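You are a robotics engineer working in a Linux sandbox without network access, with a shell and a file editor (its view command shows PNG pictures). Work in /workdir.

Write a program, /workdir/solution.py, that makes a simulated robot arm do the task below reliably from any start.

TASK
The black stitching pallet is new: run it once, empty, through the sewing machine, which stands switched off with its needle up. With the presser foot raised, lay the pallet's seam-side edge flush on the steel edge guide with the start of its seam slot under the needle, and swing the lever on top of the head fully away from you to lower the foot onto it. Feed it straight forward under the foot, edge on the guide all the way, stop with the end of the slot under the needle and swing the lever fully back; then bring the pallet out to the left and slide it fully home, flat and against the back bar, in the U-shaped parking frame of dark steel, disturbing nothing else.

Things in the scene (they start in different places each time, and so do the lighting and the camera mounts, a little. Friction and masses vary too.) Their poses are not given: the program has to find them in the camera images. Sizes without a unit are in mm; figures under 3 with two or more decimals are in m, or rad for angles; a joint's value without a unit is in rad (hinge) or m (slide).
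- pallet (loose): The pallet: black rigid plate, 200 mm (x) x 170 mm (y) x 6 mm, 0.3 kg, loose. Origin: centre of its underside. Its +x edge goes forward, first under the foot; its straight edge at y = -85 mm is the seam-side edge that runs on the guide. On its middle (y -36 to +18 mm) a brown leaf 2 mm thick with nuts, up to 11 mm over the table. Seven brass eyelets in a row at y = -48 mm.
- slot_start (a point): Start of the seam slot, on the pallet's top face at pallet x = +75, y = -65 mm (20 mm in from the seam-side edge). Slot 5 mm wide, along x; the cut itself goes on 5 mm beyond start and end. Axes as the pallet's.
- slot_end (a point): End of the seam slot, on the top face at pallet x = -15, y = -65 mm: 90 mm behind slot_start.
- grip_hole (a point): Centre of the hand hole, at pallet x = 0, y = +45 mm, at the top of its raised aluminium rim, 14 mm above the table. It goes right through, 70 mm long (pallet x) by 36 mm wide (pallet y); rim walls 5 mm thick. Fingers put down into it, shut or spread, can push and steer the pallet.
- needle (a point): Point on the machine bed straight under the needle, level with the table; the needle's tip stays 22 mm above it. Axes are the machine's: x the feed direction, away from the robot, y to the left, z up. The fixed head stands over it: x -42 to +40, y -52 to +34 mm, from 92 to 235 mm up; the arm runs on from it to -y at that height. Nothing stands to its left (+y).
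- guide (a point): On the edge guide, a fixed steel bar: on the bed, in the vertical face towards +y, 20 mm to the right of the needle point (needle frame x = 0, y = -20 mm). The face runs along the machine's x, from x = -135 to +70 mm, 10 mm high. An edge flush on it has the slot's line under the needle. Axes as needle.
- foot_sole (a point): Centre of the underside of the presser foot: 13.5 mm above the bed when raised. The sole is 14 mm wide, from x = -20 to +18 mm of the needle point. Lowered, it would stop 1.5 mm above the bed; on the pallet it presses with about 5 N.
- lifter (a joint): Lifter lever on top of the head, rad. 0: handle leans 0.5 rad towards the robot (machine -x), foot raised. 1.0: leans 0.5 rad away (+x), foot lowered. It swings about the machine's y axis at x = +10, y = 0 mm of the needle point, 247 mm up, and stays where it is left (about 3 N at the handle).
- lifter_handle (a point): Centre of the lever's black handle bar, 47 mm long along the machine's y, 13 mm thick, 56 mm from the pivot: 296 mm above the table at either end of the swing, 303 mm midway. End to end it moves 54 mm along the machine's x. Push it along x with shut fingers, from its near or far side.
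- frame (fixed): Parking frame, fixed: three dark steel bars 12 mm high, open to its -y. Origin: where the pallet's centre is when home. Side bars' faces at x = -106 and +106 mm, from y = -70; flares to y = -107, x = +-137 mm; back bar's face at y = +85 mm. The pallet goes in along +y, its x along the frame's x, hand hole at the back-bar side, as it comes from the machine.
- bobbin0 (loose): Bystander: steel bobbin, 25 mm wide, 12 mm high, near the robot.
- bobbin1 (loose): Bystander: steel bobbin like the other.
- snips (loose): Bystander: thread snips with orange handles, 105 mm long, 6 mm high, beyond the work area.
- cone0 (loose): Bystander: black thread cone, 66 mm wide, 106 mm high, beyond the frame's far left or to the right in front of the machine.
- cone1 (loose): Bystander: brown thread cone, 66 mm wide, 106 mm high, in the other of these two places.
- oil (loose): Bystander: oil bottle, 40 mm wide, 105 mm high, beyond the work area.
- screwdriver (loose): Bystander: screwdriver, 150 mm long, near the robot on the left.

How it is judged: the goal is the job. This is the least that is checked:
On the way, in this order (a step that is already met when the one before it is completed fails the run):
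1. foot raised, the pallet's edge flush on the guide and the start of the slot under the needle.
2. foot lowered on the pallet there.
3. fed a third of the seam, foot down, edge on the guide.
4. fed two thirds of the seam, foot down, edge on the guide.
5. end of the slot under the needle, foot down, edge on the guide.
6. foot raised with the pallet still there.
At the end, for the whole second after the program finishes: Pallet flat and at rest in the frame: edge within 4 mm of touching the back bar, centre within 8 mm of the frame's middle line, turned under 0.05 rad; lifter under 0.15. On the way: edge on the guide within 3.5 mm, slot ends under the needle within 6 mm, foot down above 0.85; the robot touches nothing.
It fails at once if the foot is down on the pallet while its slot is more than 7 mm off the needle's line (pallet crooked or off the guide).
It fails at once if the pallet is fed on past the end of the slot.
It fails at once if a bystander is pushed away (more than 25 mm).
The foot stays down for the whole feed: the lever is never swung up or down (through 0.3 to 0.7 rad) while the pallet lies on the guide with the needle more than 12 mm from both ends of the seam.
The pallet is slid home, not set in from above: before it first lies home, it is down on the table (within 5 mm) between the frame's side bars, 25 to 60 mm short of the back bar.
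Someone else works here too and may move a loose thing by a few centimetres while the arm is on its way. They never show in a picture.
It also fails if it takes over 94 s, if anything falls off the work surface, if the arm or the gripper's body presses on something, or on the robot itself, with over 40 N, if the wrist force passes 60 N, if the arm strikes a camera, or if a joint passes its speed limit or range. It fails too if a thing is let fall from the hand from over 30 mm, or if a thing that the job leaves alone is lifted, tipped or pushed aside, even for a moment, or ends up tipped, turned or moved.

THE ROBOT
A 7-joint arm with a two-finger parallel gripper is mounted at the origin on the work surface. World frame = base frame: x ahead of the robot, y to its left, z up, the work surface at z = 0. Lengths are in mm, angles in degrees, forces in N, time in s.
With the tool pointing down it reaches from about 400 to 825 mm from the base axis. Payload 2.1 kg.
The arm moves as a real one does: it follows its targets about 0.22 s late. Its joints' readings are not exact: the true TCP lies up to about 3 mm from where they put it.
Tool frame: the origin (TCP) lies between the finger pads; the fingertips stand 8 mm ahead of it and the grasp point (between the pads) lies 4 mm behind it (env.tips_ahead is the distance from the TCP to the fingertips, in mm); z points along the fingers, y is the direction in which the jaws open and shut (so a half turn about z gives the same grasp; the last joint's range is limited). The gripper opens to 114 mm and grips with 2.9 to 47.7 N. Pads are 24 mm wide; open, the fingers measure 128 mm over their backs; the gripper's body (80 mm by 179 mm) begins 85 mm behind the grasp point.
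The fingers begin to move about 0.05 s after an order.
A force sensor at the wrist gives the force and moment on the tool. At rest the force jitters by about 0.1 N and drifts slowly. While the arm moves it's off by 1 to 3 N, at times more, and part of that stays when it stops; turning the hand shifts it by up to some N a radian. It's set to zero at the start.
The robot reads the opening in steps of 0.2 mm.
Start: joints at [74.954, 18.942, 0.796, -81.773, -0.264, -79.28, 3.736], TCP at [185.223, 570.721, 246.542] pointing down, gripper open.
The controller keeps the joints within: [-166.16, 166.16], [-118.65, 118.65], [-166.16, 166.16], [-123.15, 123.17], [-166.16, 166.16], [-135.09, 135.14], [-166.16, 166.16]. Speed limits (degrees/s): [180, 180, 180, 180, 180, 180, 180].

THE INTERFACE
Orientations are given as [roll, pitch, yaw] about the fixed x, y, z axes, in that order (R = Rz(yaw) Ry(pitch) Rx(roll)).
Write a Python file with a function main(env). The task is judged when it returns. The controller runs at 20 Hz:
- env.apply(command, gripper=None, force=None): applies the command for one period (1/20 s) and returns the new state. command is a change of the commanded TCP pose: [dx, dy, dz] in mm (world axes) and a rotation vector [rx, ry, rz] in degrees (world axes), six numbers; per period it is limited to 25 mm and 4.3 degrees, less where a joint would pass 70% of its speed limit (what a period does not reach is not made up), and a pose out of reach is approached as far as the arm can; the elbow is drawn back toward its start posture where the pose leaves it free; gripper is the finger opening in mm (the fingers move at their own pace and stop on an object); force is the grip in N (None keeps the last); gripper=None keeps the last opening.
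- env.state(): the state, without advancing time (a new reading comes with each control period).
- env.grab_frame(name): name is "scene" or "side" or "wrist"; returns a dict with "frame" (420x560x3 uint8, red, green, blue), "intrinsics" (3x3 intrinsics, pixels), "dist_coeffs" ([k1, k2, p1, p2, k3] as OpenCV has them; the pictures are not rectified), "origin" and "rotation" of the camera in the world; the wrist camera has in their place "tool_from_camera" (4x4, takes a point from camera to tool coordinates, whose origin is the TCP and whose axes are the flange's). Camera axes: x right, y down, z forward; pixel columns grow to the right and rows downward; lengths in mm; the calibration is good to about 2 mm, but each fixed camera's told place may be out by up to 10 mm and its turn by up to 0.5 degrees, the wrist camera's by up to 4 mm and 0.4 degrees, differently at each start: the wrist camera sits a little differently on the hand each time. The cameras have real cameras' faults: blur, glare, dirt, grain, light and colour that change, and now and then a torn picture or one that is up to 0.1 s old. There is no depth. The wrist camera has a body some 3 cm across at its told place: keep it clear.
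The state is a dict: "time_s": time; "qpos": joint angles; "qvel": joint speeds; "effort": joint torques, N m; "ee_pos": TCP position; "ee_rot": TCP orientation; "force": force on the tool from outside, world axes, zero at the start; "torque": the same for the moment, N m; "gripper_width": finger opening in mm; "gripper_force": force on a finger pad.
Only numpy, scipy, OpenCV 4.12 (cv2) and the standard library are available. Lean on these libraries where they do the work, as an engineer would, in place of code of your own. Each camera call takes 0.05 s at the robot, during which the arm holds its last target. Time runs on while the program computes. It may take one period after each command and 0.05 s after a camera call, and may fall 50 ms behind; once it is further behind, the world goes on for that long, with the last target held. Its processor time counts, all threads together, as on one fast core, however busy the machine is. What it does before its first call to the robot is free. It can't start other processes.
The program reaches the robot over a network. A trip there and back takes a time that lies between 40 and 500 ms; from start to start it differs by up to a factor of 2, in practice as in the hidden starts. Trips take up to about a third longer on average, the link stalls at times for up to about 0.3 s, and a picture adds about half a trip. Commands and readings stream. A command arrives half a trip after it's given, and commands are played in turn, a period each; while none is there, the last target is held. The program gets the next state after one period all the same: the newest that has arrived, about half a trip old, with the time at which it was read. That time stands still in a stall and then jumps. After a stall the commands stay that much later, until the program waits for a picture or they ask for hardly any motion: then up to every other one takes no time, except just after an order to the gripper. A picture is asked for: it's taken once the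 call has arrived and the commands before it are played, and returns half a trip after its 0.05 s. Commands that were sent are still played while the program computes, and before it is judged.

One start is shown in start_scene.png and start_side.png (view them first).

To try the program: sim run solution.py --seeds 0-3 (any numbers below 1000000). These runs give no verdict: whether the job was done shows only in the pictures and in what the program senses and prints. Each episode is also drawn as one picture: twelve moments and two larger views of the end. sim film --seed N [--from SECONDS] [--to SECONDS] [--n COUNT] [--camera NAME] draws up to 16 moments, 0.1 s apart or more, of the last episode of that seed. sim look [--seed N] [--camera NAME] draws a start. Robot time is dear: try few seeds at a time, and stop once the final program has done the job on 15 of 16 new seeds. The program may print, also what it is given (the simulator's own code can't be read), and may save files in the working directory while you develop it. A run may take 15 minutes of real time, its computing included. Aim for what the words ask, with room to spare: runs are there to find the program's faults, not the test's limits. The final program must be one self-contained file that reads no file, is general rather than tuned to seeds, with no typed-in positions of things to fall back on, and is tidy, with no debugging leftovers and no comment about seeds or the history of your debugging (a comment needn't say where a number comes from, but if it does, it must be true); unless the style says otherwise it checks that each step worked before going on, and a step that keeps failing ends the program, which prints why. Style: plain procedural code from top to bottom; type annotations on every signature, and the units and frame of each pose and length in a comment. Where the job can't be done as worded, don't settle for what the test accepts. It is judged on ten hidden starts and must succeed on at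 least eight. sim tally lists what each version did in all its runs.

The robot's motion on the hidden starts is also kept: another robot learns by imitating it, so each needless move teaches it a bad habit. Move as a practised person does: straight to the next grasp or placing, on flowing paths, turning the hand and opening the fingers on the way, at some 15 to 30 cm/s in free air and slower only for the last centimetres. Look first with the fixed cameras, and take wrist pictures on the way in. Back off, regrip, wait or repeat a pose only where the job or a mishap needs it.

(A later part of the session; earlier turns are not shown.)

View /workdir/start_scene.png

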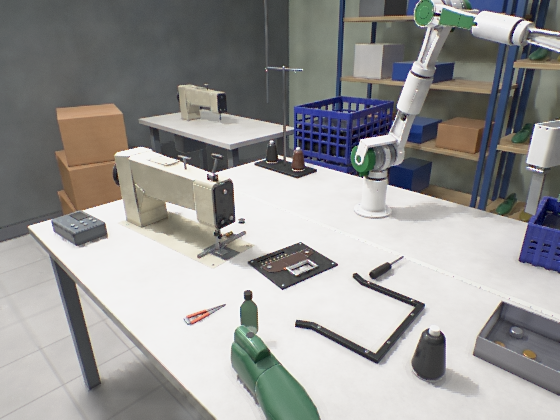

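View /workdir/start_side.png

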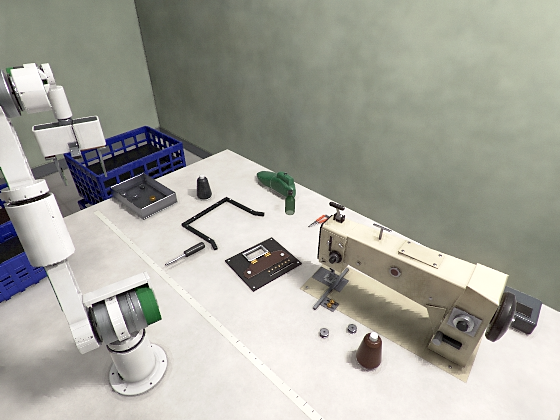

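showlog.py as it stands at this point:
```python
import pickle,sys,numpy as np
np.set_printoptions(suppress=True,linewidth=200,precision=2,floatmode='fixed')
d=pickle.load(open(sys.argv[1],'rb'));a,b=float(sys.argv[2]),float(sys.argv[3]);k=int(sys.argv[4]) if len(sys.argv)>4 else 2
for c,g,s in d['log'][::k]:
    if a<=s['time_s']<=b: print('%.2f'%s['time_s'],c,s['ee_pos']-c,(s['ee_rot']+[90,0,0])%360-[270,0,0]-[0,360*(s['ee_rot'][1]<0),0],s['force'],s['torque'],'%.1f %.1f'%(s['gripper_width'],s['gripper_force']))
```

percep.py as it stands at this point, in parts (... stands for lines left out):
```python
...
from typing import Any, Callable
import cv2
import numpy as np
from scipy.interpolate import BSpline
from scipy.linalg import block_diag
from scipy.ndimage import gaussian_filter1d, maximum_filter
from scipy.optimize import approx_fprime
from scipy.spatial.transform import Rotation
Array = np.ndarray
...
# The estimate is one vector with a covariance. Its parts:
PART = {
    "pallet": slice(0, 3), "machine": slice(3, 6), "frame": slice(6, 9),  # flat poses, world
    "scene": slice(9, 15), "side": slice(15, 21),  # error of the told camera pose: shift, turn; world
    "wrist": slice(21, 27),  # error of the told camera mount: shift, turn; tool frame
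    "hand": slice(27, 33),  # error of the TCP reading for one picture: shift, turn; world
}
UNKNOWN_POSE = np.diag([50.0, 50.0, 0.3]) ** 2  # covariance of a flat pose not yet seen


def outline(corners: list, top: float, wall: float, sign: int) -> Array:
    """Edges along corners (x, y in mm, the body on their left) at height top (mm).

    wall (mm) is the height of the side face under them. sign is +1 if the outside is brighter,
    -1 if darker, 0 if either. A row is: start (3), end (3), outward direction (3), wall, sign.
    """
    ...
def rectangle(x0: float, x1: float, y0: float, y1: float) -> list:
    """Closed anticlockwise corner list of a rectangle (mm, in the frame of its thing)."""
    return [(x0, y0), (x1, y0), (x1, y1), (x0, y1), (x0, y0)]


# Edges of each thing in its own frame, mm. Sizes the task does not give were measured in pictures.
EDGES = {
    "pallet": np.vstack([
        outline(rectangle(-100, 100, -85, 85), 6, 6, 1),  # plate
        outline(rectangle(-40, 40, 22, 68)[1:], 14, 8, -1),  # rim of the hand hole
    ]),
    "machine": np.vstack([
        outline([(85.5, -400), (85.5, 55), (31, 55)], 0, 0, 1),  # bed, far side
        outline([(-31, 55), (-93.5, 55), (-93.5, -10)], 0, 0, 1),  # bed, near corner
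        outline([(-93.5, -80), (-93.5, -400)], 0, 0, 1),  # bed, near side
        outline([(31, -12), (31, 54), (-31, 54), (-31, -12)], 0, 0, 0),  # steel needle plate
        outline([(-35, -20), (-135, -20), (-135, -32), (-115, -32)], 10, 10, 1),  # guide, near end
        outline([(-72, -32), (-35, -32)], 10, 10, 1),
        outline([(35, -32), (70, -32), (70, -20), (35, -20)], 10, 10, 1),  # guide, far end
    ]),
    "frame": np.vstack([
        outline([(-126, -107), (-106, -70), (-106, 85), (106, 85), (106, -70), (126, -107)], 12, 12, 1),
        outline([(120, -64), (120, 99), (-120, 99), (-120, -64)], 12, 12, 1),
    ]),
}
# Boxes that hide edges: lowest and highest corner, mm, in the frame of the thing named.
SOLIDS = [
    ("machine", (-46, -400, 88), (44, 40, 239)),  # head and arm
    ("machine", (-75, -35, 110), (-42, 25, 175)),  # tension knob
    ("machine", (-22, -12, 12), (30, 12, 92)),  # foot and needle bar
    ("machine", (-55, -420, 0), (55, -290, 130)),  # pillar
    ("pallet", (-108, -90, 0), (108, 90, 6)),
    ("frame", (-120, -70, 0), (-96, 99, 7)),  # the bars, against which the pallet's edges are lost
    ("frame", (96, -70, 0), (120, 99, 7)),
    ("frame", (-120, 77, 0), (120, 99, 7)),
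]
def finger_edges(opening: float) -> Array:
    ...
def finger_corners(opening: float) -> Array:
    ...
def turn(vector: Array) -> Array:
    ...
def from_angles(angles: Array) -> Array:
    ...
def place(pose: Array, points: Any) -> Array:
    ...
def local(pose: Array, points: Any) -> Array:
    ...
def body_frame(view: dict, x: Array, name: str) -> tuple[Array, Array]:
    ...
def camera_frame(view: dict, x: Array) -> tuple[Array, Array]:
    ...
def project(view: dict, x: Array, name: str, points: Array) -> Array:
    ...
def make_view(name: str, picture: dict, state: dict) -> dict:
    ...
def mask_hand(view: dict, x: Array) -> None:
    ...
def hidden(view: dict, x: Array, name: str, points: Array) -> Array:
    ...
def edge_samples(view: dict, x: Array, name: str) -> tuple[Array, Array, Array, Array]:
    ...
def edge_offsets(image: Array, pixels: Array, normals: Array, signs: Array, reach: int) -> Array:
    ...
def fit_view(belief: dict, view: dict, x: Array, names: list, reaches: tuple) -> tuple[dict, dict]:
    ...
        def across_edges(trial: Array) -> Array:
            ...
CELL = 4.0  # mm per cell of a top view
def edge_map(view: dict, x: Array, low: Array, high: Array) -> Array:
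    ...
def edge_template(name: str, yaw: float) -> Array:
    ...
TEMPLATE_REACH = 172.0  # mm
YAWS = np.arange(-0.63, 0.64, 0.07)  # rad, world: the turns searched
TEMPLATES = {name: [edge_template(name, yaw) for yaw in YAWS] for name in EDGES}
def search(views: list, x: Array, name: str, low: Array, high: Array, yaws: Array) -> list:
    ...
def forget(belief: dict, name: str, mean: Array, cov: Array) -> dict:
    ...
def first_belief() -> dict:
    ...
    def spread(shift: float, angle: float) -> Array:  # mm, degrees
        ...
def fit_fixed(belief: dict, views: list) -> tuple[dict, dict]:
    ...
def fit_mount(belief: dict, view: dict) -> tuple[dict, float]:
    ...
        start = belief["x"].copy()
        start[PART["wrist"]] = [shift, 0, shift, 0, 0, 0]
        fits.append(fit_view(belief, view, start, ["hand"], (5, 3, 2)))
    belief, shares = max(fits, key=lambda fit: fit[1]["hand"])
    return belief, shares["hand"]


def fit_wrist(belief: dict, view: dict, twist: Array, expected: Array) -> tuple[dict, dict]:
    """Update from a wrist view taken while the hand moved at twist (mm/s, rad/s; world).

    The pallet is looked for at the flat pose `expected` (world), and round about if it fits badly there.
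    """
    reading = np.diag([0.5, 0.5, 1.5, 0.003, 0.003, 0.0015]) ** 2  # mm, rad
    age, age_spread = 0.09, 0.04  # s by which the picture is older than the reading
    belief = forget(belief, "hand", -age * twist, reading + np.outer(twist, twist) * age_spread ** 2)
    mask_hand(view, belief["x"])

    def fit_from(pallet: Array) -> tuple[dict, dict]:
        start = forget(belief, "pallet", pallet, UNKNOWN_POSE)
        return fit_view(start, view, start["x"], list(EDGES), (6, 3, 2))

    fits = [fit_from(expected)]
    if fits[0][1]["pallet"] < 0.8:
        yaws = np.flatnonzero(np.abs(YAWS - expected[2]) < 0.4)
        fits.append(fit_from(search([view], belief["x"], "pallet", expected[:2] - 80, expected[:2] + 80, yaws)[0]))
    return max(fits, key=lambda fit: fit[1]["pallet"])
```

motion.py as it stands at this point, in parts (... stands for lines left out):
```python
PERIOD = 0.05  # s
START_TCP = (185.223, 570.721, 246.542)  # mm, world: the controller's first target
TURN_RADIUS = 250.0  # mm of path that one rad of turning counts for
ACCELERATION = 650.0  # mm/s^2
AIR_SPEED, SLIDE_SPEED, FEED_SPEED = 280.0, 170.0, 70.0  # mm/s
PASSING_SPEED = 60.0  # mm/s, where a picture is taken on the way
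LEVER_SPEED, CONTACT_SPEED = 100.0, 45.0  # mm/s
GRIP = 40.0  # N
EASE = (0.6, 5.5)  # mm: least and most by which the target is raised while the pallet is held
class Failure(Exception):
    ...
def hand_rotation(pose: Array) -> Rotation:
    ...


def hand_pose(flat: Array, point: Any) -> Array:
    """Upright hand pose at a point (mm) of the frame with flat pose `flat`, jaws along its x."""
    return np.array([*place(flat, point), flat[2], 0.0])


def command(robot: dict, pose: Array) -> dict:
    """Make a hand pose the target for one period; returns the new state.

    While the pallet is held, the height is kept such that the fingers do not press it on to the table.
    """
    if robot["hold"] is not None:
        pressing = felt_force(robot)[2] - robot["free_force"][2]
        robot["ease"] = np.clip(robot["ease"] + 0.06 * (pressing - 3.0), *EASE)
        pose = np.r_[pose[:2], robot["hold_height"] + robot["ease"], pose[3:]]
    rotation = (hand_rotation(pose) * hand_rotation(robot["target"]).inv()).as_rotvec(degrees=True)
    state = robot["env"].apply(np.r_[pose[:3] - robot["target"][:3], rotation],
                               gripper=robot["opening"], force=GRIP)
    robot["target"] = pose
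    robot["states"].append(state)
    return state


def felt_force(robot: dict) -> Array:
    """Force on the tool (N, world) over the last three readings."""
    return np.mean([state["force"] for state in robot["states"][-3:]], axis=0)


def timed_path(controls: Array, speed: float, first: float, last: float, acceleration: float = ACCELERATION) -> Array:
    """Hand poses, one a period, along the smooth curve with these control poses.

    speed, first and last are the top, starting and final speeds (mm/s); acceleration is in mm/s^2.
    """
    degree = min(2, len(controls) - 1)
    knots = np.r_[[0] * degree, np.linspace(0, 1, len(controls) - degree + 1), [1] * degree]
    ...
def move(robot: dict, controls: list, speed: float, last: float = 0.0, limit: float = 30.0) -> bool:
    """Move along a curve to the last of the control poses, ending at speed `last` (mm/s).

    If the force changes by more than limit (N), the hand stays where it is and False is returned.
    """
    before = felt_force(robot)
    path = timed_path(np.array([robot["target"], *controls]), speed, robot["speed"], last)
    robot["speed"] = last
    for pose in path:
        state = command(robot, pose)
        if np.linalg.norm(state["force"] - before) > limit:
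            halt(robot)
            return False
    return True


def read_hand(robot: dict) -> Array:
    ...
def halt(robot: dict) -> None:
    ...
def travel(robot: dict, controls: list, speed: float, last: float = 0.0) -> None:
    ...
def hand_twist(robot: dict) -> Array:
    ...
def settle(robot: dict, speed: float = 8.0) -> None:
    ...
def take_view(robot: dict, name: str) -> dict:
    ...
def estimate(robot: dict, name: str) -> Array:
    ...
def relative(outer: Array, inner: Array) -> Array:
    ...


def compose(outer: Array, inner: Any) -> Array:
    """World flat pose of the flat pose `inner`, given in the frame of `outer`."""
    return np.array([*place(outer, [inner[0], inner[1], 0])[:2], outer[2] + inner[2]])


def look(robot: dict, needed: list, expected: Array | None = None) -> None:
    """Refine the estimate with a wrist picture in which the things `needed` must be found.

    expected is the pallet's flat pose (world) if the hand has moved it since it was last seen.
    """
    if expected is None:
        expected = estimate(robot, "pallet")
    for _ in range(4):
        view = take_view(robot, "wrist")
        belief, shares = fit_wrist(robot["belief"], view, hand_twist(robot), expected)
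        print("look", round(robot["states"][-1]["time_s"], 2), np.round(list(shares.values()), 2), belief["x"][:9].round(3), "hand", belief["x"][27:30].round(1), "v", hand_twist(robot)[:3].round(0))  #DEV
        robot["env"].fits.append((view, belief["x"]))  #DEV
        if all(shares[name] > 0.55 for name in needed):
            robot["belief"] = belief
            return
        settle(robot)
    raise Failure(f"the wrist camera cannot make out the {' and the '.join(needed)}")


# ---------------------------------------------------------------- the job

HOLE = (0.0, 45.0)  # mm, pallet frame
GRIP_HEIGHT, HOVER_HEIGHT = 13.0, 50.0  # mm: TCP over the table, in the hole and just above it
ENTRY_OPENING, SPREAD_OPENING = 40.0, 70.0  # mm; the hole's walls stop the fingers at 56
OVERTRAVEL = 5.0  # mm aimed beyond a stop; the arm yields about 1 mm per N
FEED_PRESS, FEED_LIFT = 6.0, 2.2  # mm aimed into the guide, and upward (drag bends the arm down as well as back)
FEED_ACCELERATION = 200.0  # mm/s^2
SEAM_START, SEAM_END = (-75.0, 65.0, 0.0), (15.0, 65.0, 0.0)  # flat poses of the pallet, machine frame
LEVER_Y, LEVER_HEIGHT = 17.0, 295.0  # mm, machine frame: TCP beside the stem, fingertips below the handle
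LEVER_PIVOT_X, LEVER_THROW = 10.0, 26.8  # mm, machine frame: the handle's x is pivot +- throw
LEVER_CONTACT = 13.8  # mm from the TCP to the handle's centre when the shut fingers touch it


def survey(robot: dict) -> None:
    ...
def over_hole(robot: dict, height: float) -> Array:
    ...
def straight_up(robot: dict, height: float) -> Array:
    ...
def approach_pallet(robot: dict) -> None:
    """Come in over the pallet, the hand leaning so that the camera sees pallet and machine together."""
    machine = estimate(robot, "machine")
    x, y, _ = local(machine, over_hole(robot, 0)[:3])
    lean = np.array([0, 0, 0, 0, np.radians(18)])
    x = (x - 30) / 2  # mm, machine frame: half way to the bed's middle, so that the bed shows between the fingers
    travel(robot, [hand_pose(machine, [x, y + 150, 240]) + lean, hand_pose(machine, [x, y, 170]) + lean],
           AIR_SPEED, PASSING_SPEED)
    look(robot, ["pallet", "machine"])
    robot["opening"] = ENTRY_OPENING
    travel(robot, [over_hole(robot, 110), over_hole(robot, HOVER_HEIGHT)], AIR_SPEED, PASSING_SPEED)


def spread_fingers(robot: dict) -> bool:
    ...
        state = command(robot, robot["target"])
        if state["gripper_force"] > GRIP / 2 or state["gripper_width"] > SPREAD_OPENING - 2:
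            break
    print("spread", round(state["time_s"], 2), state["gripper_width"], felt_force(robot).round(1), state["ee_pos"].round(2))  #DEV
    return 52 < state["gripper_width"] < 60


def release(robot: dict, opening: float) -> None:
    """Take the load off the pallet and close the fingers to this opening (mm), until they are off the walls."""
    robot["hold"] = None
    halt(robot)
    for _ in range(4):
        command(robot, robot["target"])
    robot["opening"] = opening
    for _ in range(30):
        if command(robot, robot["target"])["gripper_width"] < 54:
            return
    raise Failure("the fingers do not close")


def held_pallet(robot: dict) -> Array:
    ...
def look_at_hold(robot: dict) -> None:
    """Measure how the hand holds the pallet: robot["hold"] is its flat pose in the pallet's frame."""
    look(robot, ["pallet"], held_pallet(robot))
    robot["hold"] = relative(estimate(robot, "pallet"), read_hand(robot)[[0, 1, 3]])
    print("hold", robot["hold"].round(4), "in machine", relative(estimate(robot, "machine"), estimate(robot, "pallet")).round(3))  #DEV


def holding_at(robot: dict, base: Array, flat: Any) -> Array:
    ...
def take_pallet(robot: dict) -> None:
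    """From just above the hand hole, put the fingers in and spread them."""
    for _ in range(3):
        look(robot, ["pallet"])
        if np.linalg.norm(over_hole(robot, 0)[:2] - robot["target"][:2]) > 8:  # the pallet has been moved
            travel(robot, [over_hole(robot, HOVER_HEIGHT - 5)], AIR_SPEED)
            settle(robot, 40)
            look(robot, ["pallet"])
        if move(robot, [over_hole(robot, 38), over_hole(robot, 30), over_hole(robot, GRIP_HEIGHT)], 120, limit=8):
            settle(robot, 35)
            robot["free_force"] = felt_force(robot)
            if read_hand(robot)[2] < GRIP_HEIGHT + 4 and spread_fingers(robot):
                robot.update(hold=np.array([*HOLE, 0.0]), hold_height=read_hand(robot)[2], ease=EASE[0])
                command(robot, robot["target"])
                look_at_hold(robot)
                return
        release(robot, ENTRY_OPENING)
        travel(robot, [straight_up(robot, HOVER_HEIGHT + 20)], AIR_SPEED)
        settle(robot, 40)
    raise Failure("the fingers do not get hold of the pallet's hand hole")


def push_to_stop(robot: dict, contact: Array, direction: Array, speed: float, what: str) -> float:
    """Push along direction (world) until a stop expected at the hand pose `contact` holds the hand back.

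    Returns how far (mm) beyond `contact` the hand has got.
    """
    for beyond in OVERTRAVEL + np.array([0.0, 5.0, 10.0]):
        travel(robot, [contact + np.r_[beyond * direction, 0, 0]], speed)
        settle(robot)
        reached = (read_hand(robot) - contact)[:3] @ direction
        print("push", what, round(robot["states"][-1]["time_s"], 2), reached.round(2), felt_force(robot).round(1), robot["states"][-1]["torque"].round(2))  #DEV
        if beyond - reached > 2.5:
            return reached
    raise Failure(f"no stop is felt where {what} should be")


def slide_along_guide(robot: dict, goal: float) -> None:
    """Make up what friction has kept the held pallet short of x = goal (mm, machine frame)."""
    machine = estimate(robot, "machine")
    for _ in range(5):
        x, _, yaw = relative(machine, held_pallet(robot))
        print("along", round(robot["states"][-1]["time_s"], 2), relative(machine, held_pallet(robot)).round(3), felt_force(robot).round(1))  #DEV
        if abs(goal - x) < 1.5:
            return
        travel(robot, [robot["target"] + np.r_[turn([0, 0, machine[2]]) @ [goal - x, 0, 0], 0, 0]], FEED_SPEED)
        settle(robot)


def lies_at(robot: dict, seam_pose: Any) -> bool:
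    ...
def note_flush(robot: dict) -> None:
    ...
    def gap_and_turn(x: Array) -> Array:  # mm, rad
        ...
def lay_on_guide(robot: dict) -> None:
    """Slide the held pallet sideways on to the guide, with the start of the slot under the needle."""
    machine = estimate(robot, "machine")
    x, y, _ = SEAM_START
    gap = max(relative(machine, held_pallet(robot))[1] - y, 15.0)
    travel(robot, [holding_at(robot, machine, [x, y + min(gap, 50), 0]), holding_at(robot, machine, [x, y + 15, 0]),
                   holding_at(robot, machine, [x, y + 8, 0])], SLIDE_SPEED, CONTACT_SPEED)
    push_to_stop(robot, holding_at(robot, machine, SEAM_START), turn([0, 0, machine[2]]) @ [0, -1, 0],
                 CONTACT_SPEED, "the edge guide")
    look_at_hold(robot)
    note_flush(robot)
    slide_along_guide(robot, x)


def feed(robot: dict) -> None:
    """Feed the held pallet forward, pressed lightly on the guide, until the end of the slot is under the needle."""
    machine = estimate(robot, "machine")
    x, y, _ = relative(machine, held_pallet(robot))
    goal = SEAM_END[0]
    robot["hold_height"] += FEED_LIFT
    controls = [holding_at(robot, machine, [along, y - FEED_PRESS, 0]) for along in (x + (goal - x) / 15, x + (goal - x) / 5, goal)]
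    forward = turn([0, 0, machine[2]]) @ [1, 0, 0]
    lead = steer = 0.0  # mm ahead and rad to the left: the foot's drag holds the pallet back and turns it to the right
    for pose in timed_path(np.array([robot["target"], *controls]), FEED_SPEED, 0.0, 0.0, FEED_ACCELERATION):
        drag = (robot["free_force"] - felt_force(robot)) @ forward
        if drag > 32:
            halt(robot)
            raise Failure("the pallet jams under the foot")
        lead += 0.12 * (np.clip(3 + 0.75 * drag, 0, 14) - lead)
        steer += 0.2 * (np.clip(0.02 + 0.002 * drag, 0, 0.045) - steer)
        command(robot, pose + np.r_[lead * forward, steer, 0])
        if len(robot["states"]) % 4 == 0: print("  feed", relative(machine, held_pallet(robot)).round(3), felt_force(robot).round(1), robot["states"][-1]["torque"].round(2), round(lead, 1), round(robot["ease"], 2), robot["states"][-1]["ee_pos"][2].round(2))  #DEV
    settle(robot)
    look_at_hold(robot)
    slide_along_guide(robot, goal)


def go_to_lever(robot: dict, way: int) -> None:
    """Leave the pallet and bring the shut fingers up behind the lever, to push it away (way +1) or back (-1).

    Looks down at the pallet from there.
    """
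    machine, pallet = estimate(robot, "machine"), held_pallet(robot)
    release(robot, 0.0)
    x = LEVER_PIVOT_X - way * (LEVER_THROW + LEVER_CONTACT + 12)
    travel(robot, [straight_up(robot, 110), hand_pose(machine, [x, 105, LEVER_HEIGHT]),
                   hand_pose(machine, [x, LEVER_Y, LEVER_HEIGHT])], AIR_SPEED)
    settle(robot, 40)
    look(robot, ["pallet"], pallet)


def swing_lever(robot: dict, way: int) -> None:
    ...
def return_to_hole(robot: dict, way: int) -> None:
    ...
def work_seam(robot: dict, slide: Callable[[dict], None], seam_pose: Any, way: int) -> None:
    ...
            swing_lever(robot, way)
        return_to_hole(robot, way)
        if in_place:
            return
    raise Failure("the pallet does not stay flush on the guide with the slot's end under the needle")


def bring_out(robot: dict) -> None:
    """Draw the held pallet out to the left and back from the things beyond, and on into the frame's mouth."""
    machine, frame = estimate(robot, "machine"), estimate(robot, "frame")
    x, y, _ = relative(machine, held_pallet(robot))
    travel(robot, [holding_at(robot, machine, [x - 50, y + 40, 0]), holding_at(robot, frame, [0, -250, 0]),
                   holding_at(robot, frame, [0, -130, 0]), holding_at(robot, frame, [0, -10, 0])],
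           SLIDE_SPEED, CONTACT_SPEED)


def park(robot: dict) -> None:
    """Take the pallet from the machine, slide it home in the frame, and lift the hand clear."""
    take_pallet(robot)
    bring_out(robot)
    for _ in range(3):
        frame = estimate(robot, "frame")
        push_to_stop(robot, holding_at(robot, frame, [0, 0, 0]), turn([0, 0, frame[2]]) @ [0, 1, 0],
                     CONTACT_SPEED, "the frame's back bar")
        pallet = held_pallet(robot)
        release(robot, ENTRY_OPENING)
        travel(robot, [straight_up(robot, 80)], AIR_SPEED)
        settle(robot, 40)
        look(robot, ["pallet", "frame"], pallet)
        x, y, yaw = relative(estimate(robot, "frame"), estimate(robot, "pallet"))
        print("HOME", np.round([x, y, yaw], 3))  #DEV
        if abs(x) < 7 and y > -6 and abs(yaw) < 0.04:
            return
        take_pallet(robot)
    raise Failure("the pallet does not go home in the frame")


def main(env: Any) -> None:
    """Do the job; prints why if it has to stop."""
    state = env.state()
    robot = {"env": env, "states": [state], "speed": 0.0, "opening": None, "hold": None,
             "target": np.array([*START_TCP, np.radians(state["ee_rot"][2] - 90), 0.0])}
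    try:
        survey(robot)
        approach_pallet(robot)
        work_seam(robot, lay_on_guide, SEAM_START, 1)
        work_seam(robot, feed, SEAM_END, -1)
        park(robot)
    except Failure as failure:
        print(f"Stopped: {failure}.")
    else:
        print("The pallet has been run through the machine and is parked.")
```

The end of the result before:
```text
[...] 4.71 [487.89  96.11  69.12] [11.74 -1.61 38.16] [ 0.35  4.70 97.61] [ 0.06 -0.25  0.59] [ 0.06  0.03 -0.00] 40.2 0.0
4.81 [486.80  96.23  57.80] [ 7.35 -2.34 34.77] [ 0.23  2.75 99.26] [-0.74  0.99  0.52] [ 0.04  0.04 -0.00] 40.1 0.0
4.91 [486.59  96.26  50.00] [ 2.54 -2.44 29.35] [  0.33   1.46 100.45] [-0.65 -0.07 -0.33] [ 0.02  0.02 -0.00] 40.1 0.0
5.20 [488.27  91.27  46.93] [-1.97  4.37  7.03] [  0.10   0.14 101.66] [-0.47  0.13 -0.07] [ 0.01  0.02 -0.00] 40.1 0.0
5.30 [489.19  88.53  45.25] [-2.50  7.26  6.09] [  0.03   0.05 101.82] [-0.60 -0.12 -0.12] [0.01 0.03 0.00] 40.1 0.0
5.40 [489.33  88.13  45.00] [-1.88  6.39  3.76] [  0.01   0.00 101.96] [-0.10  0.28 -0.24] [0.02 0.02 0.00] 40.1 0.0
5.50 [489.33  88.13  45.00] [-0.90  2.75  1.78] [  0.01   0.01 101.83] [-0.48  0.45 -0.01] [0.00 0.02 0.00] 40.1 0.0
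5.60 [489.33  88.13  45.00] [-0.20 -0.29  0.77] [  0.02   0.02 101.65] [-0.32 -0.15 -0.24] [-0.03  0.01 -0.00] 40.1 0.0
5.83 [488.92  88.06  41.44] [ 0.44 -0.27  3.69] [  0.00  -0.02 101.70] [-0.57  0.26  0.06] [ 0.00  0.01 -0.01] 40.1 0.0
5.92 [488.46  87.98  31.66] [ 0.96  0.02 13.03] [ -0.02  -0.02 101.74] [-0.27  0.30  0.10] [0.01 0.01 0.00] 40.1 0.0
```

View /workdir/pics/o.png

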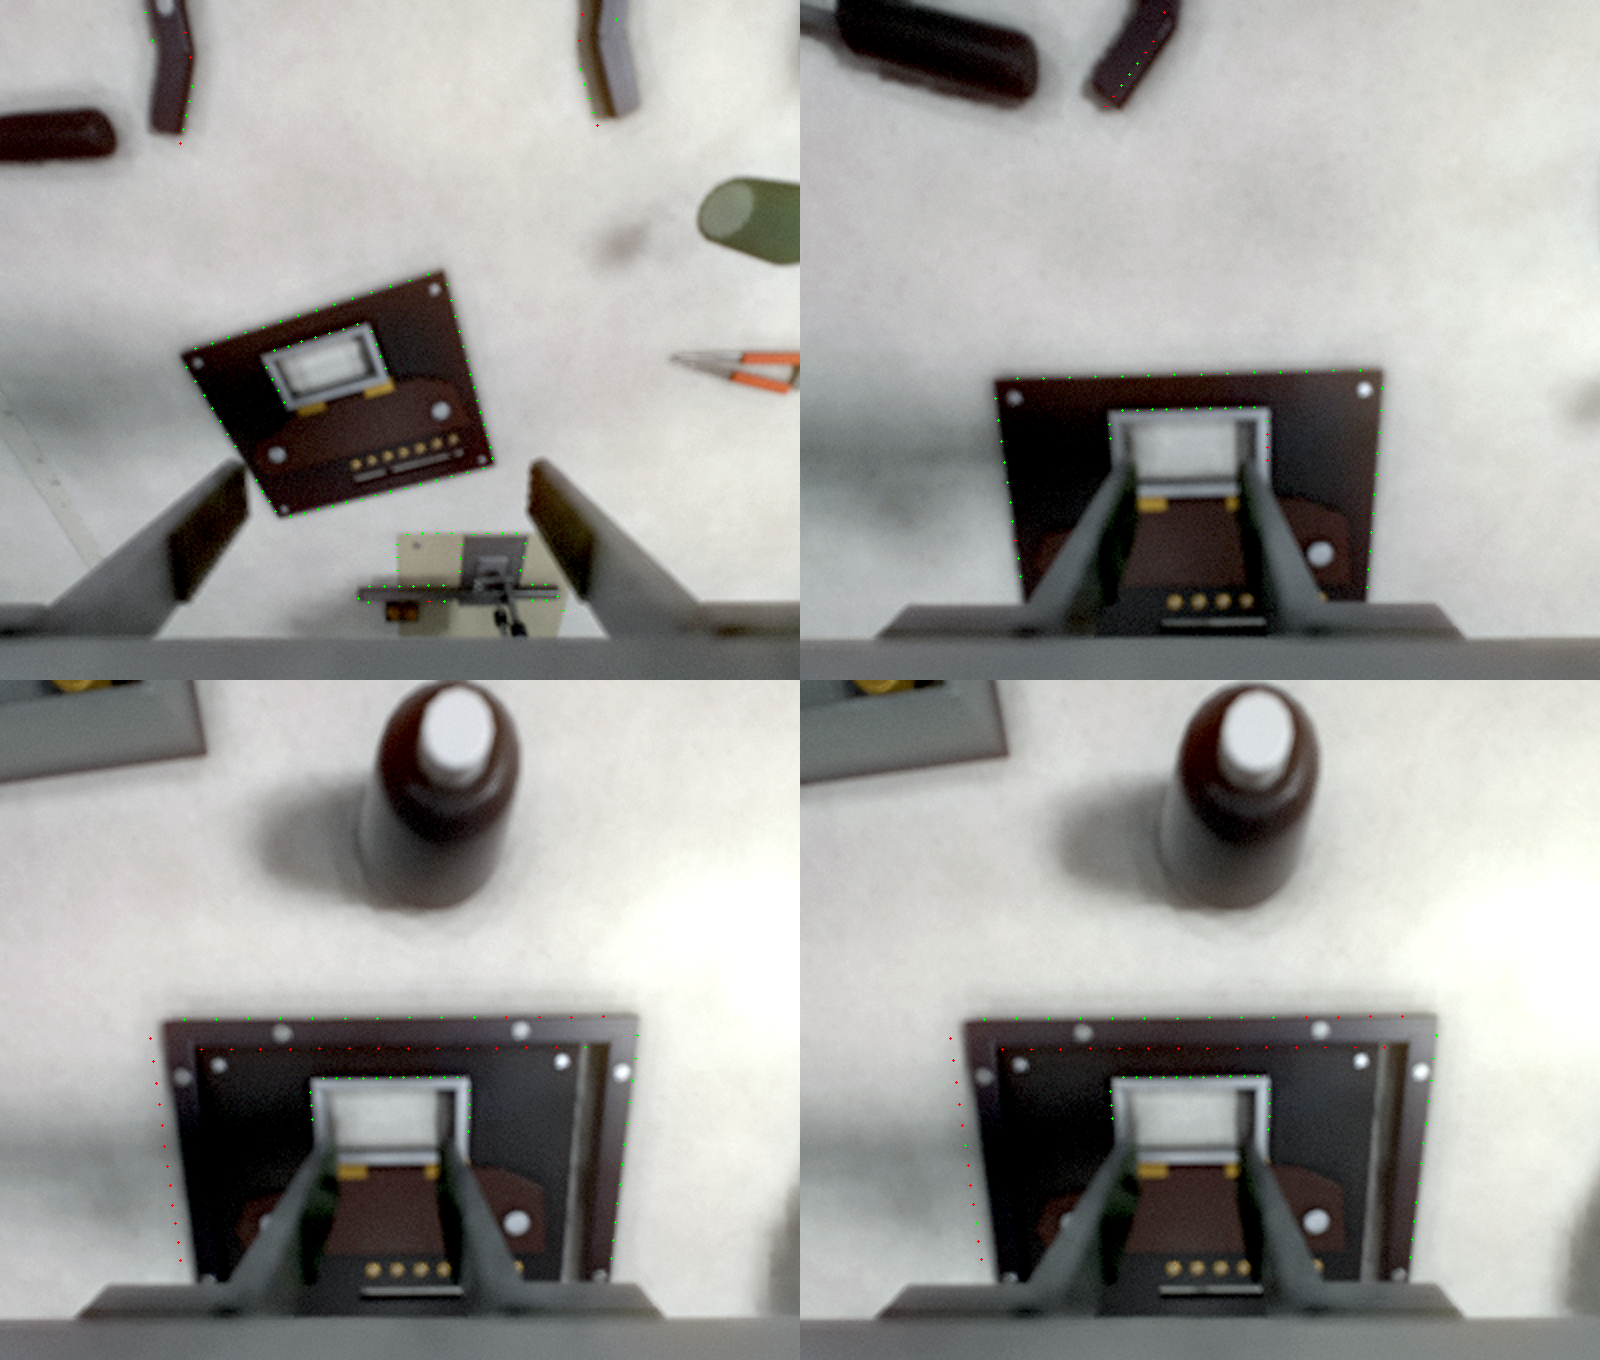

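```bash
cd /workdir; python3 showlog.py data/r_12149_7146.pkl 30.6 31.4 1; python3 - <<'E'
def rep(a,b):
    global s
    assert s.count(a)==1,a
    s=s.replace(a,b)
s=open('percep.py').read()
rep("(108, 90, 6))","(108, 90, 13))")
rep("[(120, -64), (120, 99), (-120, 99), (-120, -64)]","[(138, -100), (120, -66), (120, 99), (-120, 99), (-120, -66), (-138, -100)]")
rep("twist: Array, expected: Array) -> tuple[dict, dict]:\n    \"\"\"Update from a wrist view taken","twist: Array, expected: Array, fixture: str) -> tuple[dict, dict]:\n    \"\"\"Update the pallet and one fixed thing from a wrist view taken")
rep('start["x"], list(EDGES), (6, 3, 2))','start["x"], ["pallet", fixture], (8, 4, 2))')
rep("0.09, 0.04","0.1, 0.05")
open('percep.py','w').write(s)
s=open('motion.py').read()
a=s.index("def command(");b=s.index("def felt_force(")
s=s[:a]+'''def command(robot: dict, pose: Array) -> dict:
    """Make a hand pose the target for one period; returns the new state.

    The arm is soft. While the pallet is held, the target's height and lean are therefore trimmed
    so that the pallet stays flat and is not pressed on to the table.
    """
    if robot["hold"] is None:
        robot["ease"], robot["level"] = EASE[0], 0.5 * robot["level"]
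        position = pose[:3]
    else:
        pressing = felt_force(robot)[2] - robot["free_force"][2]
        robot["ease"] = np.clip(robot["ease"] + 0.06 * (pressing - 3.0), *EASE)
        lean = np.cross([0, 0, -1], from_angles(robot["states"][-1]["ee_rot"])[:, 2])  # rad, world
        robot["level"] = np.clip(robot["level"] - 0.12 * lean, -0.04, 0.04)
        position = pose[:3] + [0, 0, robot["ease"]]
    rotation = Rotation.from_rotvec(robot["level"]) * hand_rotation(pose)
    step = np.r_[position - robot["sent_position"], (rotation * robot["sent_rotation"].inv()).as_rotvec(degrees=True)]
    state = robot["env"].apply(step, gripper=robot["opening"], force=GRIP)
    robot.update(target=pose, sent_position=position, sent_rotation=rotation)
    robot["states"].append(state)
    return state


'''+s[b:]
rep('''robot.update(hold=np.array([*HOLE, 0.0]), hold_height=read_hand(robot)[2], ease=EASE[0])
                command(robot, robot["target"])''','''robot.update(hold=np.array([*HOLE, 0.0]), hold_height=read_hand(robot)[2])
                command(robot, straight_up(robot, robot["hold_height"]))''')
rep('''    robot = {"env": env, "states": [state], "speed": 0.0, "opening": None, "hold": None,
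             "target": np.array([*START_TCP, np.radians(state["ee_rot"][2] - 90), 0.0])}
''','''    start = np.array([*START_TCP, np.radians(state["ee_rot"][2] - 90), 0.0])  # hand pose
    robot = {"env": env, "states": [state], "target": start, "speed": 0.0, "opening": None, "hold": None,
             "level": np.zeros(3), "sent_position": start[:3], "sent_rotation": hand_rotation(start)}
''')
rep('''def look(robot: dict, needed: list, expected: Array | None = None) -> None:
    """Refine the estimate with a wrist picture in which the things `needed` must be found.
''','''def look(robot: dict, expected: Array | None = None, fixture: str = "machine", needed: bool = False) -> None:
    """Refine the estimate with a wrist picture of the pallet and a fixed thing, which must show in it if needed.
''')
rep("hand_twist(robot), expected)","hand_twist(robot), expected, fixture)")
rep("all(shares[name] > 0.55 for name in needed)",'shares["pallet"] > 0.55 and (shares[fixture] > 0.5 or not needed)')
rep('''f"the wrist camera cannot make out the {' and the '.join(needed)}"''','f"the wrist camera cannot make out what it needs (shares of outline found: {shares})"')
rep('look(robot, ["pallet", "machine"])',"look(robot, needed=True)")
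rep('look(robot, ["pallet"], held_pallet(robot))',"look(robot, held_pallet(robot))")
s=s.replace('look(robot, ["pallet"])',"look(robot)")
rep('look(robot, ["pallet"], pallet)',"look(robot, pallet)")
rep('look(robot, ["pallet", "frame"], pallet)',"look_at_frame(robot, pallet)")
rep("[x, y + 150, 240]) + lean, hand_pose(machine, [x, y, 170])","[x, y + 60, 250]) + lean, hand_pose(machine, [x, y, 155])")
rep("> 8:  # the pallet has been moved","> 9:  # the pallet has been moved")
rep('''def release(robot: dict, opening: float) -> None:
    """Take the load off the pallet and close the fingers to this opening (mm), until they are off the walls."""
    robot["hold"] = None
    halt(robot)
    for _ in range(4):
        command(robot, robot["target"])
    robot["opening"] = opening
''','''def unload(robot: dict) -> None:
    """Let the arm relax where it is, so that it does not spring and shift the pallet when it lets go."""
    halt(robot)
    for _ in range(5):
        command(robot, robot["target"])


def release(robot: dict, opening: float) -> None:
    """Close the fingers to this opening (mm), waiting only until they are off the hole's walls."""
    robot.update(hold=None, opening=opening)
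''')
rep('''        release(robot, ENTRY_OPENING)
        travel(robot, [straight_up(robot, HOVER''','''        halt(robot)
        release(robot, ENTRY_OPENING)
        travel(robot, [straight_up(robot, HOVER''')
rep('''        pallet = held_pallet(robot)
        release(''','''        unload(robot)
        pallet = held_pallet(robot)
        release(''')
rep('''    note_flush(robot)
    slide_along_guide(robot, x)''','''    note_flush(robot)
    unload(robot)
    slide_along_guide(robot, x)''')
rep('''    slide_along_guide(robot, goal)
''','''    slide_along_guide(robot, goal)
    unload(robot)
''')
rep("< 1.5:\n            return","< 2.0:\n            return")
rep('''    for beyond in OVERTRAVEL + np.array([0.0, 5.0, 10.0]):
''','''    reached = 0.0
    for _ in range(4):
        beyond = reached + OVERTRAVEL
''')
rep("FEED_PRESS, FEED_LIFT = 6.0, 2.2  # mm aimed into the guide, and upward (drag bends the arm down as well as back)\n","FEED_PRESS = 5.0  # mm aimed into the guide\nFEED_STEER = 0.022  # rad aimed to the left: the foot's drag turns the pallet to the right\n")
rep('    robot["hold_height"] += FEED_LIFT\n','')
rep('''[holding_at(robot, machine, [along, y - FEED_PRESS, 0]) for along in''','''[holding_at(robot, machine, [along, y - FEED_PRESS, 0]) + [0, 0, 0, FEED_STEER, 0]
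                for along in''')
rep('''    forward = turn([0, 0, machine[2]]) @ [1, 0, 0]
    lead = steer = 0.0  # mm ahead and rad to the left: the foot's drag holds the pallet back and turns it to the right
''','''    forward = turn([0, 0, machine[2]]) @ [1, 0, 0]
    lead = 0.0  # mm aimed ahead, and a fifth of it upward: the foot's drag bends the arm back and down
''')
rep('''        steer += 0.2 * (np.clip(0.02 + 0.002 * drag, 0, 0.045) - steer)
''','')
rep("np.r_[lead * forward, steer, 0]","lead * np.r_[forward[:2], 0.2, 0, 0]")
rep('robot["states"][-1]["ee_pos"][2].round(2))  #DEV','robot["states"][-1]["ee_pos"][2].round(2), robot["states"][-1]["ee_rot"][:2].round(2))  #DEV')
a=s.index("def bring_out(");b=s.index("def park(")
s=s[:a]+'''def look_at_frame(robot: dict, pallet: Array) -> None:
    """Measure the frame afresh from close by, the pallet being at about this flat pose (world)."""
    robot["belief"] = forget(robot["belief"], "frame", estimate(robot, "frame"), np.diag([5.0, 3.0, 0.005]) ** 2)
    look(robot, pallet, "frame", needed=True)


def bring_out(robot: dict) -> None:
    """Draw the held pallet out to the left and back from the things beyond, and slide it into the frame."""
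    machine, frame = estimate(robot, "machine"), estimate(robot, "frame")
    x, y, _ = relative(machine, held_pallet(robot))
    travel(robot, [holding_at(robot, machine, [x - 50, y + 40, 0]), holding_at(robot, frame, [0, -235, 0]),
                   holding_at(robot, frame, [0, -170, 0])], SLIDE_SPEED, PASSING_SPEED)
    look_at_frame(robot, None)
    frame = estimate(robot, "frame")
    travel(robot, [holding_at(robot, frame, [0, along, 0]) for along in (-155, -140, -10)], SLIDE_SPEED, CONTACT_SPEED)


'''+s[b:]
rep("look_at_frame(robot, None)","look_at_frame(robot)")
rep("def look_at_frame(robot: dict, pallet: Array) -> None:\n    \"\"\"Measure the frame afresh from close by, the pallet being at about this flat pose (world).\"\"\"","def look_at_frame(robot: dict) -> None:\n    \"\"\"Measure the frame afresh from close by.\"\"\"")
rep('look(robot, pallet, "frame", needed=True)','look(robot, "frame", needed=True)')
rep("look_at_frame(robot, pallet)","look_at_frame(robot)")
rep("        pallet = held_pallet(robot)\n        release(","        release(")
rep('''expected: Array | None = None, fixture''','fixture')
rep('''if needed.

    expected is the pallet's flat pose (world) if the hand has moved it since it was last seen.
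    """
    if expected is None:
        expected = estimate(robot, "pallet")
''','''if needed."""
''')
rep('''        belief, shares = fit_wrist(robot["belief"], view, hand_twist(robot), expected, fixture)''','''        twist = hand_twist(robot)
        expected = estimate(robot, "pallet")
        if robot["hold"] is not None:
            expected = held_pallet(robot) - PICTURE_AGE * twist[[0, 1, 5]]
        belief, shares = fit_wrist(robot["belief"], view, twist, expected, fixture)''')
rep("look(robot, held_pallet(robot))","look(robot)")
rep("look(robot, pallet)","look(robot)")
rep('machine, pallet = estimate(robot, "machine"), held_pallet(robot)','machine = estimate(robot, "machine")')
rep('''    robot.update(hold=None, opening=opening)
''','''    if robot["hold"] is not None:
        robot["belief"] = forget(robot["belief"], "pallet", held_pallet(robot), UNKNOWN_POSE)
    robot.update(hold=None, opening=opening)
''')
open('motion.py','w').write(s)
s=open('percep.py').read()
rep('''    age, age_spread = 0.1, 0.05  # s by which the picture is older than the reading
''','')
rep("-age * twist, reading + np.outer(twist, twist) * age_spread ** 2","-PICTURE_AGE * twist, reading + np.outer(twist, twist) * (PICTURE_AGE / 2) ** 2")
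rep("UNKNOWN_POSE = np.diag([50.0, 50.0, 0.3]) ** 2  # covariance of a flat pose not yet seen\n","UNKNOWN_POSE = np.diag([50.0, 50.0, 0.3]) ** 2  # covariance of a flat pose not yet seen\nPICTURE_AGE = 0.1  # s by which a picture is usually older than the reading that comes with it\n")
open('percep.py','w').write(s)
E
cat percep.py motion.py wrap.py > devrun.py; sim run devrun.py --seeds 7,8
```

```text
30.62 [556.19 382.75  13.86] [ 0.01 -0.00 -0.01] [ 0.15  0.61 86.15] [ 2.21 -5.76 -2.24] [-1.09 -0.85  0.15] 56.4 39.9
30.67 [556.19 382.75  13.86] [ 0.02 -0.01 -0.03] [ 0.17  0.57 86.15] [ 2.02 -5.24 -2.29] [-0.98 -0.83  0.17] 56.4 39.9
30.72 [556.19 382.75  13.86] [ 0.02 -0.00 -0.03] [ 0.19  0.53 86.15] [ 1.68 -4.96 -2.04] [-0.97 -0.73  0.15] 56.4 39.9
30.77 [556.19 382.75  13.86] [ 0.03 -0.01 -0.06] [ 0.21  0.48 86.15] [ 1.36 -4.91 -1.16] [-0.93 -0.63  0.14] 56.4 39.9
30.82 [556.19 382.75  13.86] [ 0.04 -0.02 -0.10] [ 0.21  0.44 86.16] [ 1.48 -4.65  0.20] [-0.88 -0.54  0.12] 56.4 40.0
30.87 [556.19 382.75  13.86] [ 0.04 -0.03 -0.20] [ 0.22  0.40 86.15] [ 1.35 -4.55  0.78] [-0.89 -0.44  0.13] 56.4 40.0
30.92 [556.19 382.75  13.86] [ 0.03 -0.02 -0.29] [ 0.20  0.35 86.15] [ 1.19 -4.72  1.87] [-0.93 -0.34  0.14] 56.4 40.0
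30.97 [556.19 382.75  13.86] [ 0.04 -0.03 -0.33] [ 0.17  0.29 86.15] [ 0.96 -4.65  1.86] [-0.95 -0.32  0.14] 56.3 31.4
31.02 [556.19 382.75  13.86] [-0.76  3.33 -0.76] [ 0.27 -0.30 85.81] [ 1.01 -1.56 -0.10] [-0.10 -0.07  0.03] 53.4 0.1
31.07 [556.19 382.75  14.93] [-2.64  7.77 -2.26] [ 0.29 -0.56 86.07] [ 1.33 -1.45  0.38] [-0.17 -0.09 -0.00] 48.1 0.1
31.12 [556.19 382.75  17.44] [-5.75  8.19 -4.83] [ 0.49 -0.26 86.29] [ 0.28 -1.55  0.68] [-0.27 -0.09  0.00] 43.1 0.8
31.17 [556.19 382.75  21.42] [-6.28  8.25 -8.84] [ 0.60 -0.38 86.41] [-0.11 -0.68 -0.37] [-0.16 -0.04  0.03] 41.1 0.4
31.22 [556.19 382.75  26.89] [ -5.14   7.08 -13.90] [ 0.53 -0.39 85.93] [-0.30  0.06 -0.38] [-0.01 -0.01 -0.00] 40.4 0.0
31.27 [556.19 382.75  33.82] [ -3.48   5.90 -19.73] [ 0.33 -0.41 85.86] [-0.05 -0.21 -0.25] [-0.03 -0.02 -0.00] 40.1 0.0
31.32 [556.19 382.75  42.04] [ -2.40   5.43 -26.24] [ 0.15 -0.46 85.91] [-0.16  0.28 -0.19] [ 0.01  0.01 -0.00] 40.1 0.0
31.37 [556.19 382.75  49.80] [ -3.13   4.02 -31.50] [ 0.22 -0.30 85.97] [-0.38  0.07 -0.22] [-0.00  0.02  0.00] 40.1 0.0
seed 7: ran (32.82 s, 0.82 s of it while the program computed)
  peaks (forces smoothed over 0.04 s; joint_speed as a share of its limit): {'wrist_N': 25.0, 'joint_speed': 0.29}
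  printed:
    survey [0.96 1.   1.   0.86] [ 491.678   51.246    0.208  603.332 -147.395   -0.087  553.881  343.592   -0.065] [-1.47  0.82  1.34]
    look 3.95 [1. 1.] [ 495.263   47.684    0.211  609.087 -154.963   -0.087  559.142  336.813   -0.064] hand [-2.9 10.9 10. ] v [ 24. -92. -94.]
    look 5.08 [0.94 0.  ] [ 498.262   44.113    0.21   609.198 -154.866   -0.087  559.233  336.889   -0.064] hand [ 1.5 -0.4  9.6] v [ -18.    4. -110.]
    spread 6.12 56.446 [-1.1  0.1  1.7] [488.3   87.85  13.27]
    look 6.31 [0.98 0.  ] [ 497.314   44.092    0.211  609.224 -155.105   -0.087  559.257  336.676   -0.064] hand [-0.  -0.   1.8] v [ 0.  0. -0.]
    hold [ 0.3486 44.6879 -0.0029] in machine [-128.827  188.697    0.298]
    push the edge guide 8.11 2.07 [-1.5  1.  -0.4] [ 0.03  0.04 -0.01]
    look 8.23 [0.98 0.7 ] [ 539.798  -85.753   -0.088  609.444 -156.713   -0.088  559.587  335.366   -0.064] hand [-0.3  0.2  1.8] v [ 3. -2.  0.]
    hold [ 0.7064 44.4109 -0.0012] in machine [-75.612  64.566   0.   ]
    flush [-0.4341  0.0001] [ 539.845  -85.748   -0.087  609.522 -156.921   -0.087  559.589  335.111   -0.064]
    along 8.53 [-75.166  64.751  -0.   ] [-0.8  1.5 -2.2]
    look 10.91 [0.96 0.4 ] [ 540.928  -86.787   -0.086  609.261 -156.989   -0.087  559.365  335.066   -0.064] hand [-0.1  0.7  1. ] v [ 2. -5.  0.]
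    OFF [ 0.802 -1.029  0.002]
    push the lever's end 12.36 -0.21 [-7.2  0.5 -2.6] [ 0.16  1.81 -0.02]
    look 14.48 [0.94 0.6 ] [ 539.884  -86.523   -0.086  608.891 -157.132   -0.088  559.089  335.001   -0.064] hand [ 0.6  0.4 16.5] v [  -5.   -2. -164.]
    spread 15.53 56.278999999999996 [-0.1  0.1 -0.5] [544.96 -41.72  13.26]
    look 15.74 [0.98 0.7 ] [ 540.907  -86.197   -0.086  608.938 -156.966   -0.087  559.096  335.114   -0.064] hand [-0.  -0.2  1.9] v [-0.  0. -0.]
    hold [ 0.2059 44.6555 -0.0027] in machine [-73.954  64.555   0.001]
      feed [-73.95   64.555   0.002] [0.3 0.1 0.7] [ 0.03  0.09 -0.06] 0.3 0.6 13.25 [179.78  -0.02]
      feed [-74.114  64.401   0.004] [ 1.1 -0.1  0.2] [-0.07 -0.63 -0.05] 1.2 0.6 13.25 [179.88  -0.  ]
      feed [-73.867  64.234   0.005] [-4.1  2.5  6.1] [ 0.7   0.05 -0.38] 2.1 0.65 14.34 [-179.3    -0.12]
      feed [-70.463  64.764   0.01 ] [-16.5   7.1  17.2] [ 1.31  1.75 -0.49] 5.4 2.76 14.17 [-178.3   -0.3]
      feed [-55.826  64.689   0.012] [-12.4   6.2   9.9] [ 1.15  2.1  -0.47] 8.9 5.5 14.12 [-178.56   -0.26]
      feed [-41.482  64.287   0.016] [-8.2  4.9  1.8] [ 1.14  2.89 -0.37] 9.8 5.5 14.17 [-178.82   -0.1 ]
      feed [-28.587  64.401   0.015] [-9.8  4.7  3.5] [ 1.29  3.63 -0.41] 9.8 5.3 14.33 [-179.12   -0.01]
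      feed [-15.158  64.445   0.013] [-10.6   5.    4.7] [ 1.33  3.85 -0.48] 10.3 5.5 14.4 [-179.52    0.04]
      feed [-2.943 64.337  0.012] [-10.1   4.6   4.6] [ 1.26  3.63 -0.52] 10.5 5.5 14.59 [-179.75    0.07]
    look 17.97 [0.98 0.  ] [ 621.694  -92.489   -0.102  608.92  -156.969   -0.087  559.083  335.114   -0.064] hand [-0.2  0.   1.2] v [ 2. -0. -0.]
    hold [ 0.0214 43.5155  0.023 ] in machine [ 7.091 65.35  -0.015]
    along 17.97 [ 7.091 65.35  -0.015] [-10.    4.9   3.7]
    along 18.57 [14.938 65.217 -0.015] [-10.    4.5   3.9]
    look 21.39 [1.  0.4] [ 629.736  -93.267   -0.101  608.647 -156.952   -0.088  558.892  335.188   -0.064] hand [0.1 1.  1.6] v [-0. -8.  1.]
    OFF [ 0.417  0.291 -0.013]
    push the lever's end 22.54 -0.21 [ 6.2 -0.2 -3.1] [-0.07 -1.73  0.04]
    look 24.32 [1. 0.] [ 629.468  -93.16    -0.1    608.743 -156.923   -0.088  558.963  335.197   -0.064] hand [-0.   0.5 10.8] v [   0.   -6. -127.]
    spread 25.37 56.446 [-0.2  0.1  0.2] [634.14 -48.57  13.32]
    look 25.54 [0.98 0.  ] [ 629.549  -93.186   -0.099  608.805 -156.954   -0.088  559.013  335.163   -0.064] hand [-0.   0.   2.2] v [ 0. -0. -0.]
    hold [ 0.145  44.8593 -0.0018] in machine [15.075 65.341 -0.011]
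    look 27.52 [0.96 0.57] [ 545.565  142.427   -0.066  608.594 -156.944   -0.088  558.236  334.352   -0.059] hand [ -0.  -12.5   1.7] v [  1. 133.  -2.]
    push the frame's back bar 29.37 3.07 [-0.3 -0.6 -2.5] [-0.02  0.09  0.06]
    push the frame's back bar 29.82 3.18 [-1.8 -3.3 -1.9] [-0.58  0.4   0.23]
    look 31.49 [1.   0.95] [ 561.019  337.272   -0.059  608.567 -157.022   -0.088  559.433  337.651   -0.058] hand [0.1 0.1 1.2] v [-2. -3.  9.]
    HOME [ 1.605 -0.286 -0.   ]
    The pallet has been run through the machine and is parked.
    /workdir/data/r_12149_7146.pkl
seed 8: ran (31.4 s, 0.8 s of it while the program computed)
  peaks (forces smoothed over 0.04 s; joint_speed as a share of its limit): {'wrist_N': 19.16, 'joint_speed': 0.22}; upsets: ['pallet was moved 16 mm at 3.8 s']
  printed:
    survey [0.97 0.9  1.   0.97] [ 505.727   24.196    0.004  594.848 -178.963   -0.064  548.168  343.457    0.037] [-0.77  1.33  1.7 ]
    look 3.94 [0.87 0.89] [ 513.237   41.13     0.006  595.415 -175.703   -0.064  548.625  346.343    0.036] hand [-1.5  5.7  5.9] v [ 24. -91. -92.]
    look 4.96 [0.89 0.  ] [ 513.131   39.307    0.006  595.53  -175.556   -0.064  548.719  346.465    0.036] hand [ 0.9 -0.8  9.3] v [ -12.   10. -115.]
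    spread 6.01 56.446 [ 0.4 -0.2  0.5] [512.87  84.42  13.25]
    look 6.17 [0.78 0.  ] [ 512.948   38.824    0.013  595.683 -175.584   -0.064  548.844  346.425    0.036] hand [ 0.  -0.   1.7] v [-0.  0. -0.]
    hold [ 0.5114 45.61   -0.0081] in machine [-96.321 208.658   0.077]
    push the edge guide 7.88 2.11 [ 0.2  1.  -2.1] [ 0.1  -0.04  0.  ]
    look 7.99 [0.8 0.2] [ 523.825 -107.779   -0.055  595.72  -174.64    -0.064  548.799  347.209    0.036] hand [-0.1 -0.   1.3] v [ 1. -0. -2.]
    hold [ 0.8897 45.3912 -0.0128] in machine [-76.012  62.14    0.009]
    flush [-2.8598  0.0092] [ 523.847 -107.675   -0.057  595.953 -176.232   -0.057  548.066  344.929    0.039]
    along 8.29 [-74.375  64.254   0.002] [-0.2  1.4 -2. ]
    look 10.66 [1.  0.3] [ 526.565 -107.19    -0.052  595.743 -176.289   -0.057  547.915  344.915    0.039] hand [-0.2  0.6 -0.1] v [ 2. -5.  1.]
    OFF [1.978 0.024 0.005]
    push the lever's end 11.81 -1.59 [-7.9  0.8 -1.5] [ 0.34  1.95 -0.02]
    look 13.68 [0.65 0.5 ] [ 524.976 -107.062   -0.075  595.246 -176.179   -0.057  547.468  345.029    0.039] hand [ 1.   0.4 10. ] v [ -11.   -5. -126.]
    spread 14.72 56.446 [0.4 0.1 0.2] [528.5  -62.2   13.29]
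    look 14.89 [0.8 0.1] [ 525.507 -107.988   -0.053  595.354 -176.105   -0.057  547.535  345.066    0.039] hand [ 0.  -0.1  1.4] v [-0.  0. -0.]
    hold [ 0.5449 45.8928 -0.0228] in machine [-73.617  64.024   0.004]
      feed [-73.612  64.021   0.004] [0.8 0.2 0.7] [0.   0.04 0.01] 0.7 0.6 13.28 [179.97  -0.  ]
      feed [-73.599  64.031   0.004] [0.2 0.3 1.8] [-0.01 -0.18 -0.06] 1.5 0.6 13.27 [-179.94   -0.01]
      feed [-72.528  63.79    0.007] [-9.5  5.2 11.4] [ 1.2   0.97 -0.25] 3.2 1.01 14.0 [-179.15   -0.25]
      feed [-59.552  63.512   0.012] [-9.5  5.6  8.9] [ 0.96  0.81 -0.3 ] 6.7 3.18 13.83 [-179.3    -0.28]
      feed [-43.958  63.204   0.014] [-5.2  3.7 -0.1] [ 0.75  0.71 -0.29] 7.8 3.84 13.72 [-179.53   -0.15]
      feed [-29.509  63.146   0.014] [-4.   3.2 -3.3] [ 0.76  0.76 -0.3 ] 7.6 2.72 13.74 [-179.71   -0.04]
      feed [-16.605  63.076   0.015] [-5.3  3.7 -1.2] [ 0.81  1.29 -0.27] 7.4 1.28 13.35 [-179.76    0.03]
      feed [-4.62  63.181  0.012] [-7.9  4.3  5.1] [ 0.97  1.94 -0.39] 7.8 0.9 13.27 [-179.78    0.04]
      feed [ 5.001 63.195  0.011] [-8.7  4.7  7.7] [ 1.01  2.33 -0.44] 8.7 1.76 13.23 [-179.82    0.03]
    look 17.07 [0.82 0.  ] [ 610.813 -113.301   -0.056  595.46  -176.115   -0.057  547.616  345.041    0.039] hand [-0.2  0.   1.4] v [ 2. -0.  0.]
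    hold [ 0.9575 45.4031 -0.0128] in machine [11.751 63.586  0.001]
    along 17.07 [11.751 63.586  0.001] [-6.7  3.9  2.9]
    along 17.52 [14.244 63.551  0.002] [-6.3  3.6  2.1]
    look 20.28 [1.  0.2] [ 614.67  -113.166   -0.056  594.952 -176.065   -0.057  547.239  345.171    0.039] hand [0.1 0.8 1. ] v [ 1. -8.  1.]
    OFF [ 1.076 -1.074  0.002]
    push the lever's end 21.48 1.02 [ 7.5  0.2 -3.2] [ 0.   -1.73  0.04]
    look 23.25 [0.83 0.  ] [ 613.734 -113.075   -0.062  595.034 -176.03    -0.057  547.296  345.185    0.039] hand [-0.1  0.4 10.1] v [   1.   -5. -124.]
    spread 24.3 56.446 [ 0.2 -0.1  0.3] [616.74 -68.18  13.31]
    look 24.47 [0.85 0.  ] [ 613.736 -113.453   -0.054  595.158 -176.038   -0.057  547.39   345.159    0.039] hand [0.  0.  1.5] v [-0. -0. -0.]
    hold [ 0.5226 45.3487 -0.0095] in machine [14.968 63.546  0.003]
    look 26.58 [0.8  0.76] [ 554.492  155.344    0.04   594.883 -175.952   -0.058  544.769  343.738    0.048] hand [ 0.7 -9.   1.9] v [-10. 139.  -0.]
    push the frame's back bar 28.38 0.77 [ 0.3 -0.6 -2.8] [-0.06 -0.05  0.  ]
    look 30.08 [1.  0.9] [ 546.747  345.093    0.047  595.112 -175.94    -0.057  546.1    344.646    0.041] hand [ 0.2 -0.   0.5] v [-3.  0. 10.]
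    HOME [0.665 0.42  0.007]
    The pallet has been run through the machine and is parked.
    /workdir/data/r_12573_7301.pkl
seed 7 drawn, picture: /workdir/pics/film_24_7.png
seed 8 drawn, picture: /workdir/pics/film_24_8.png
2 run
```

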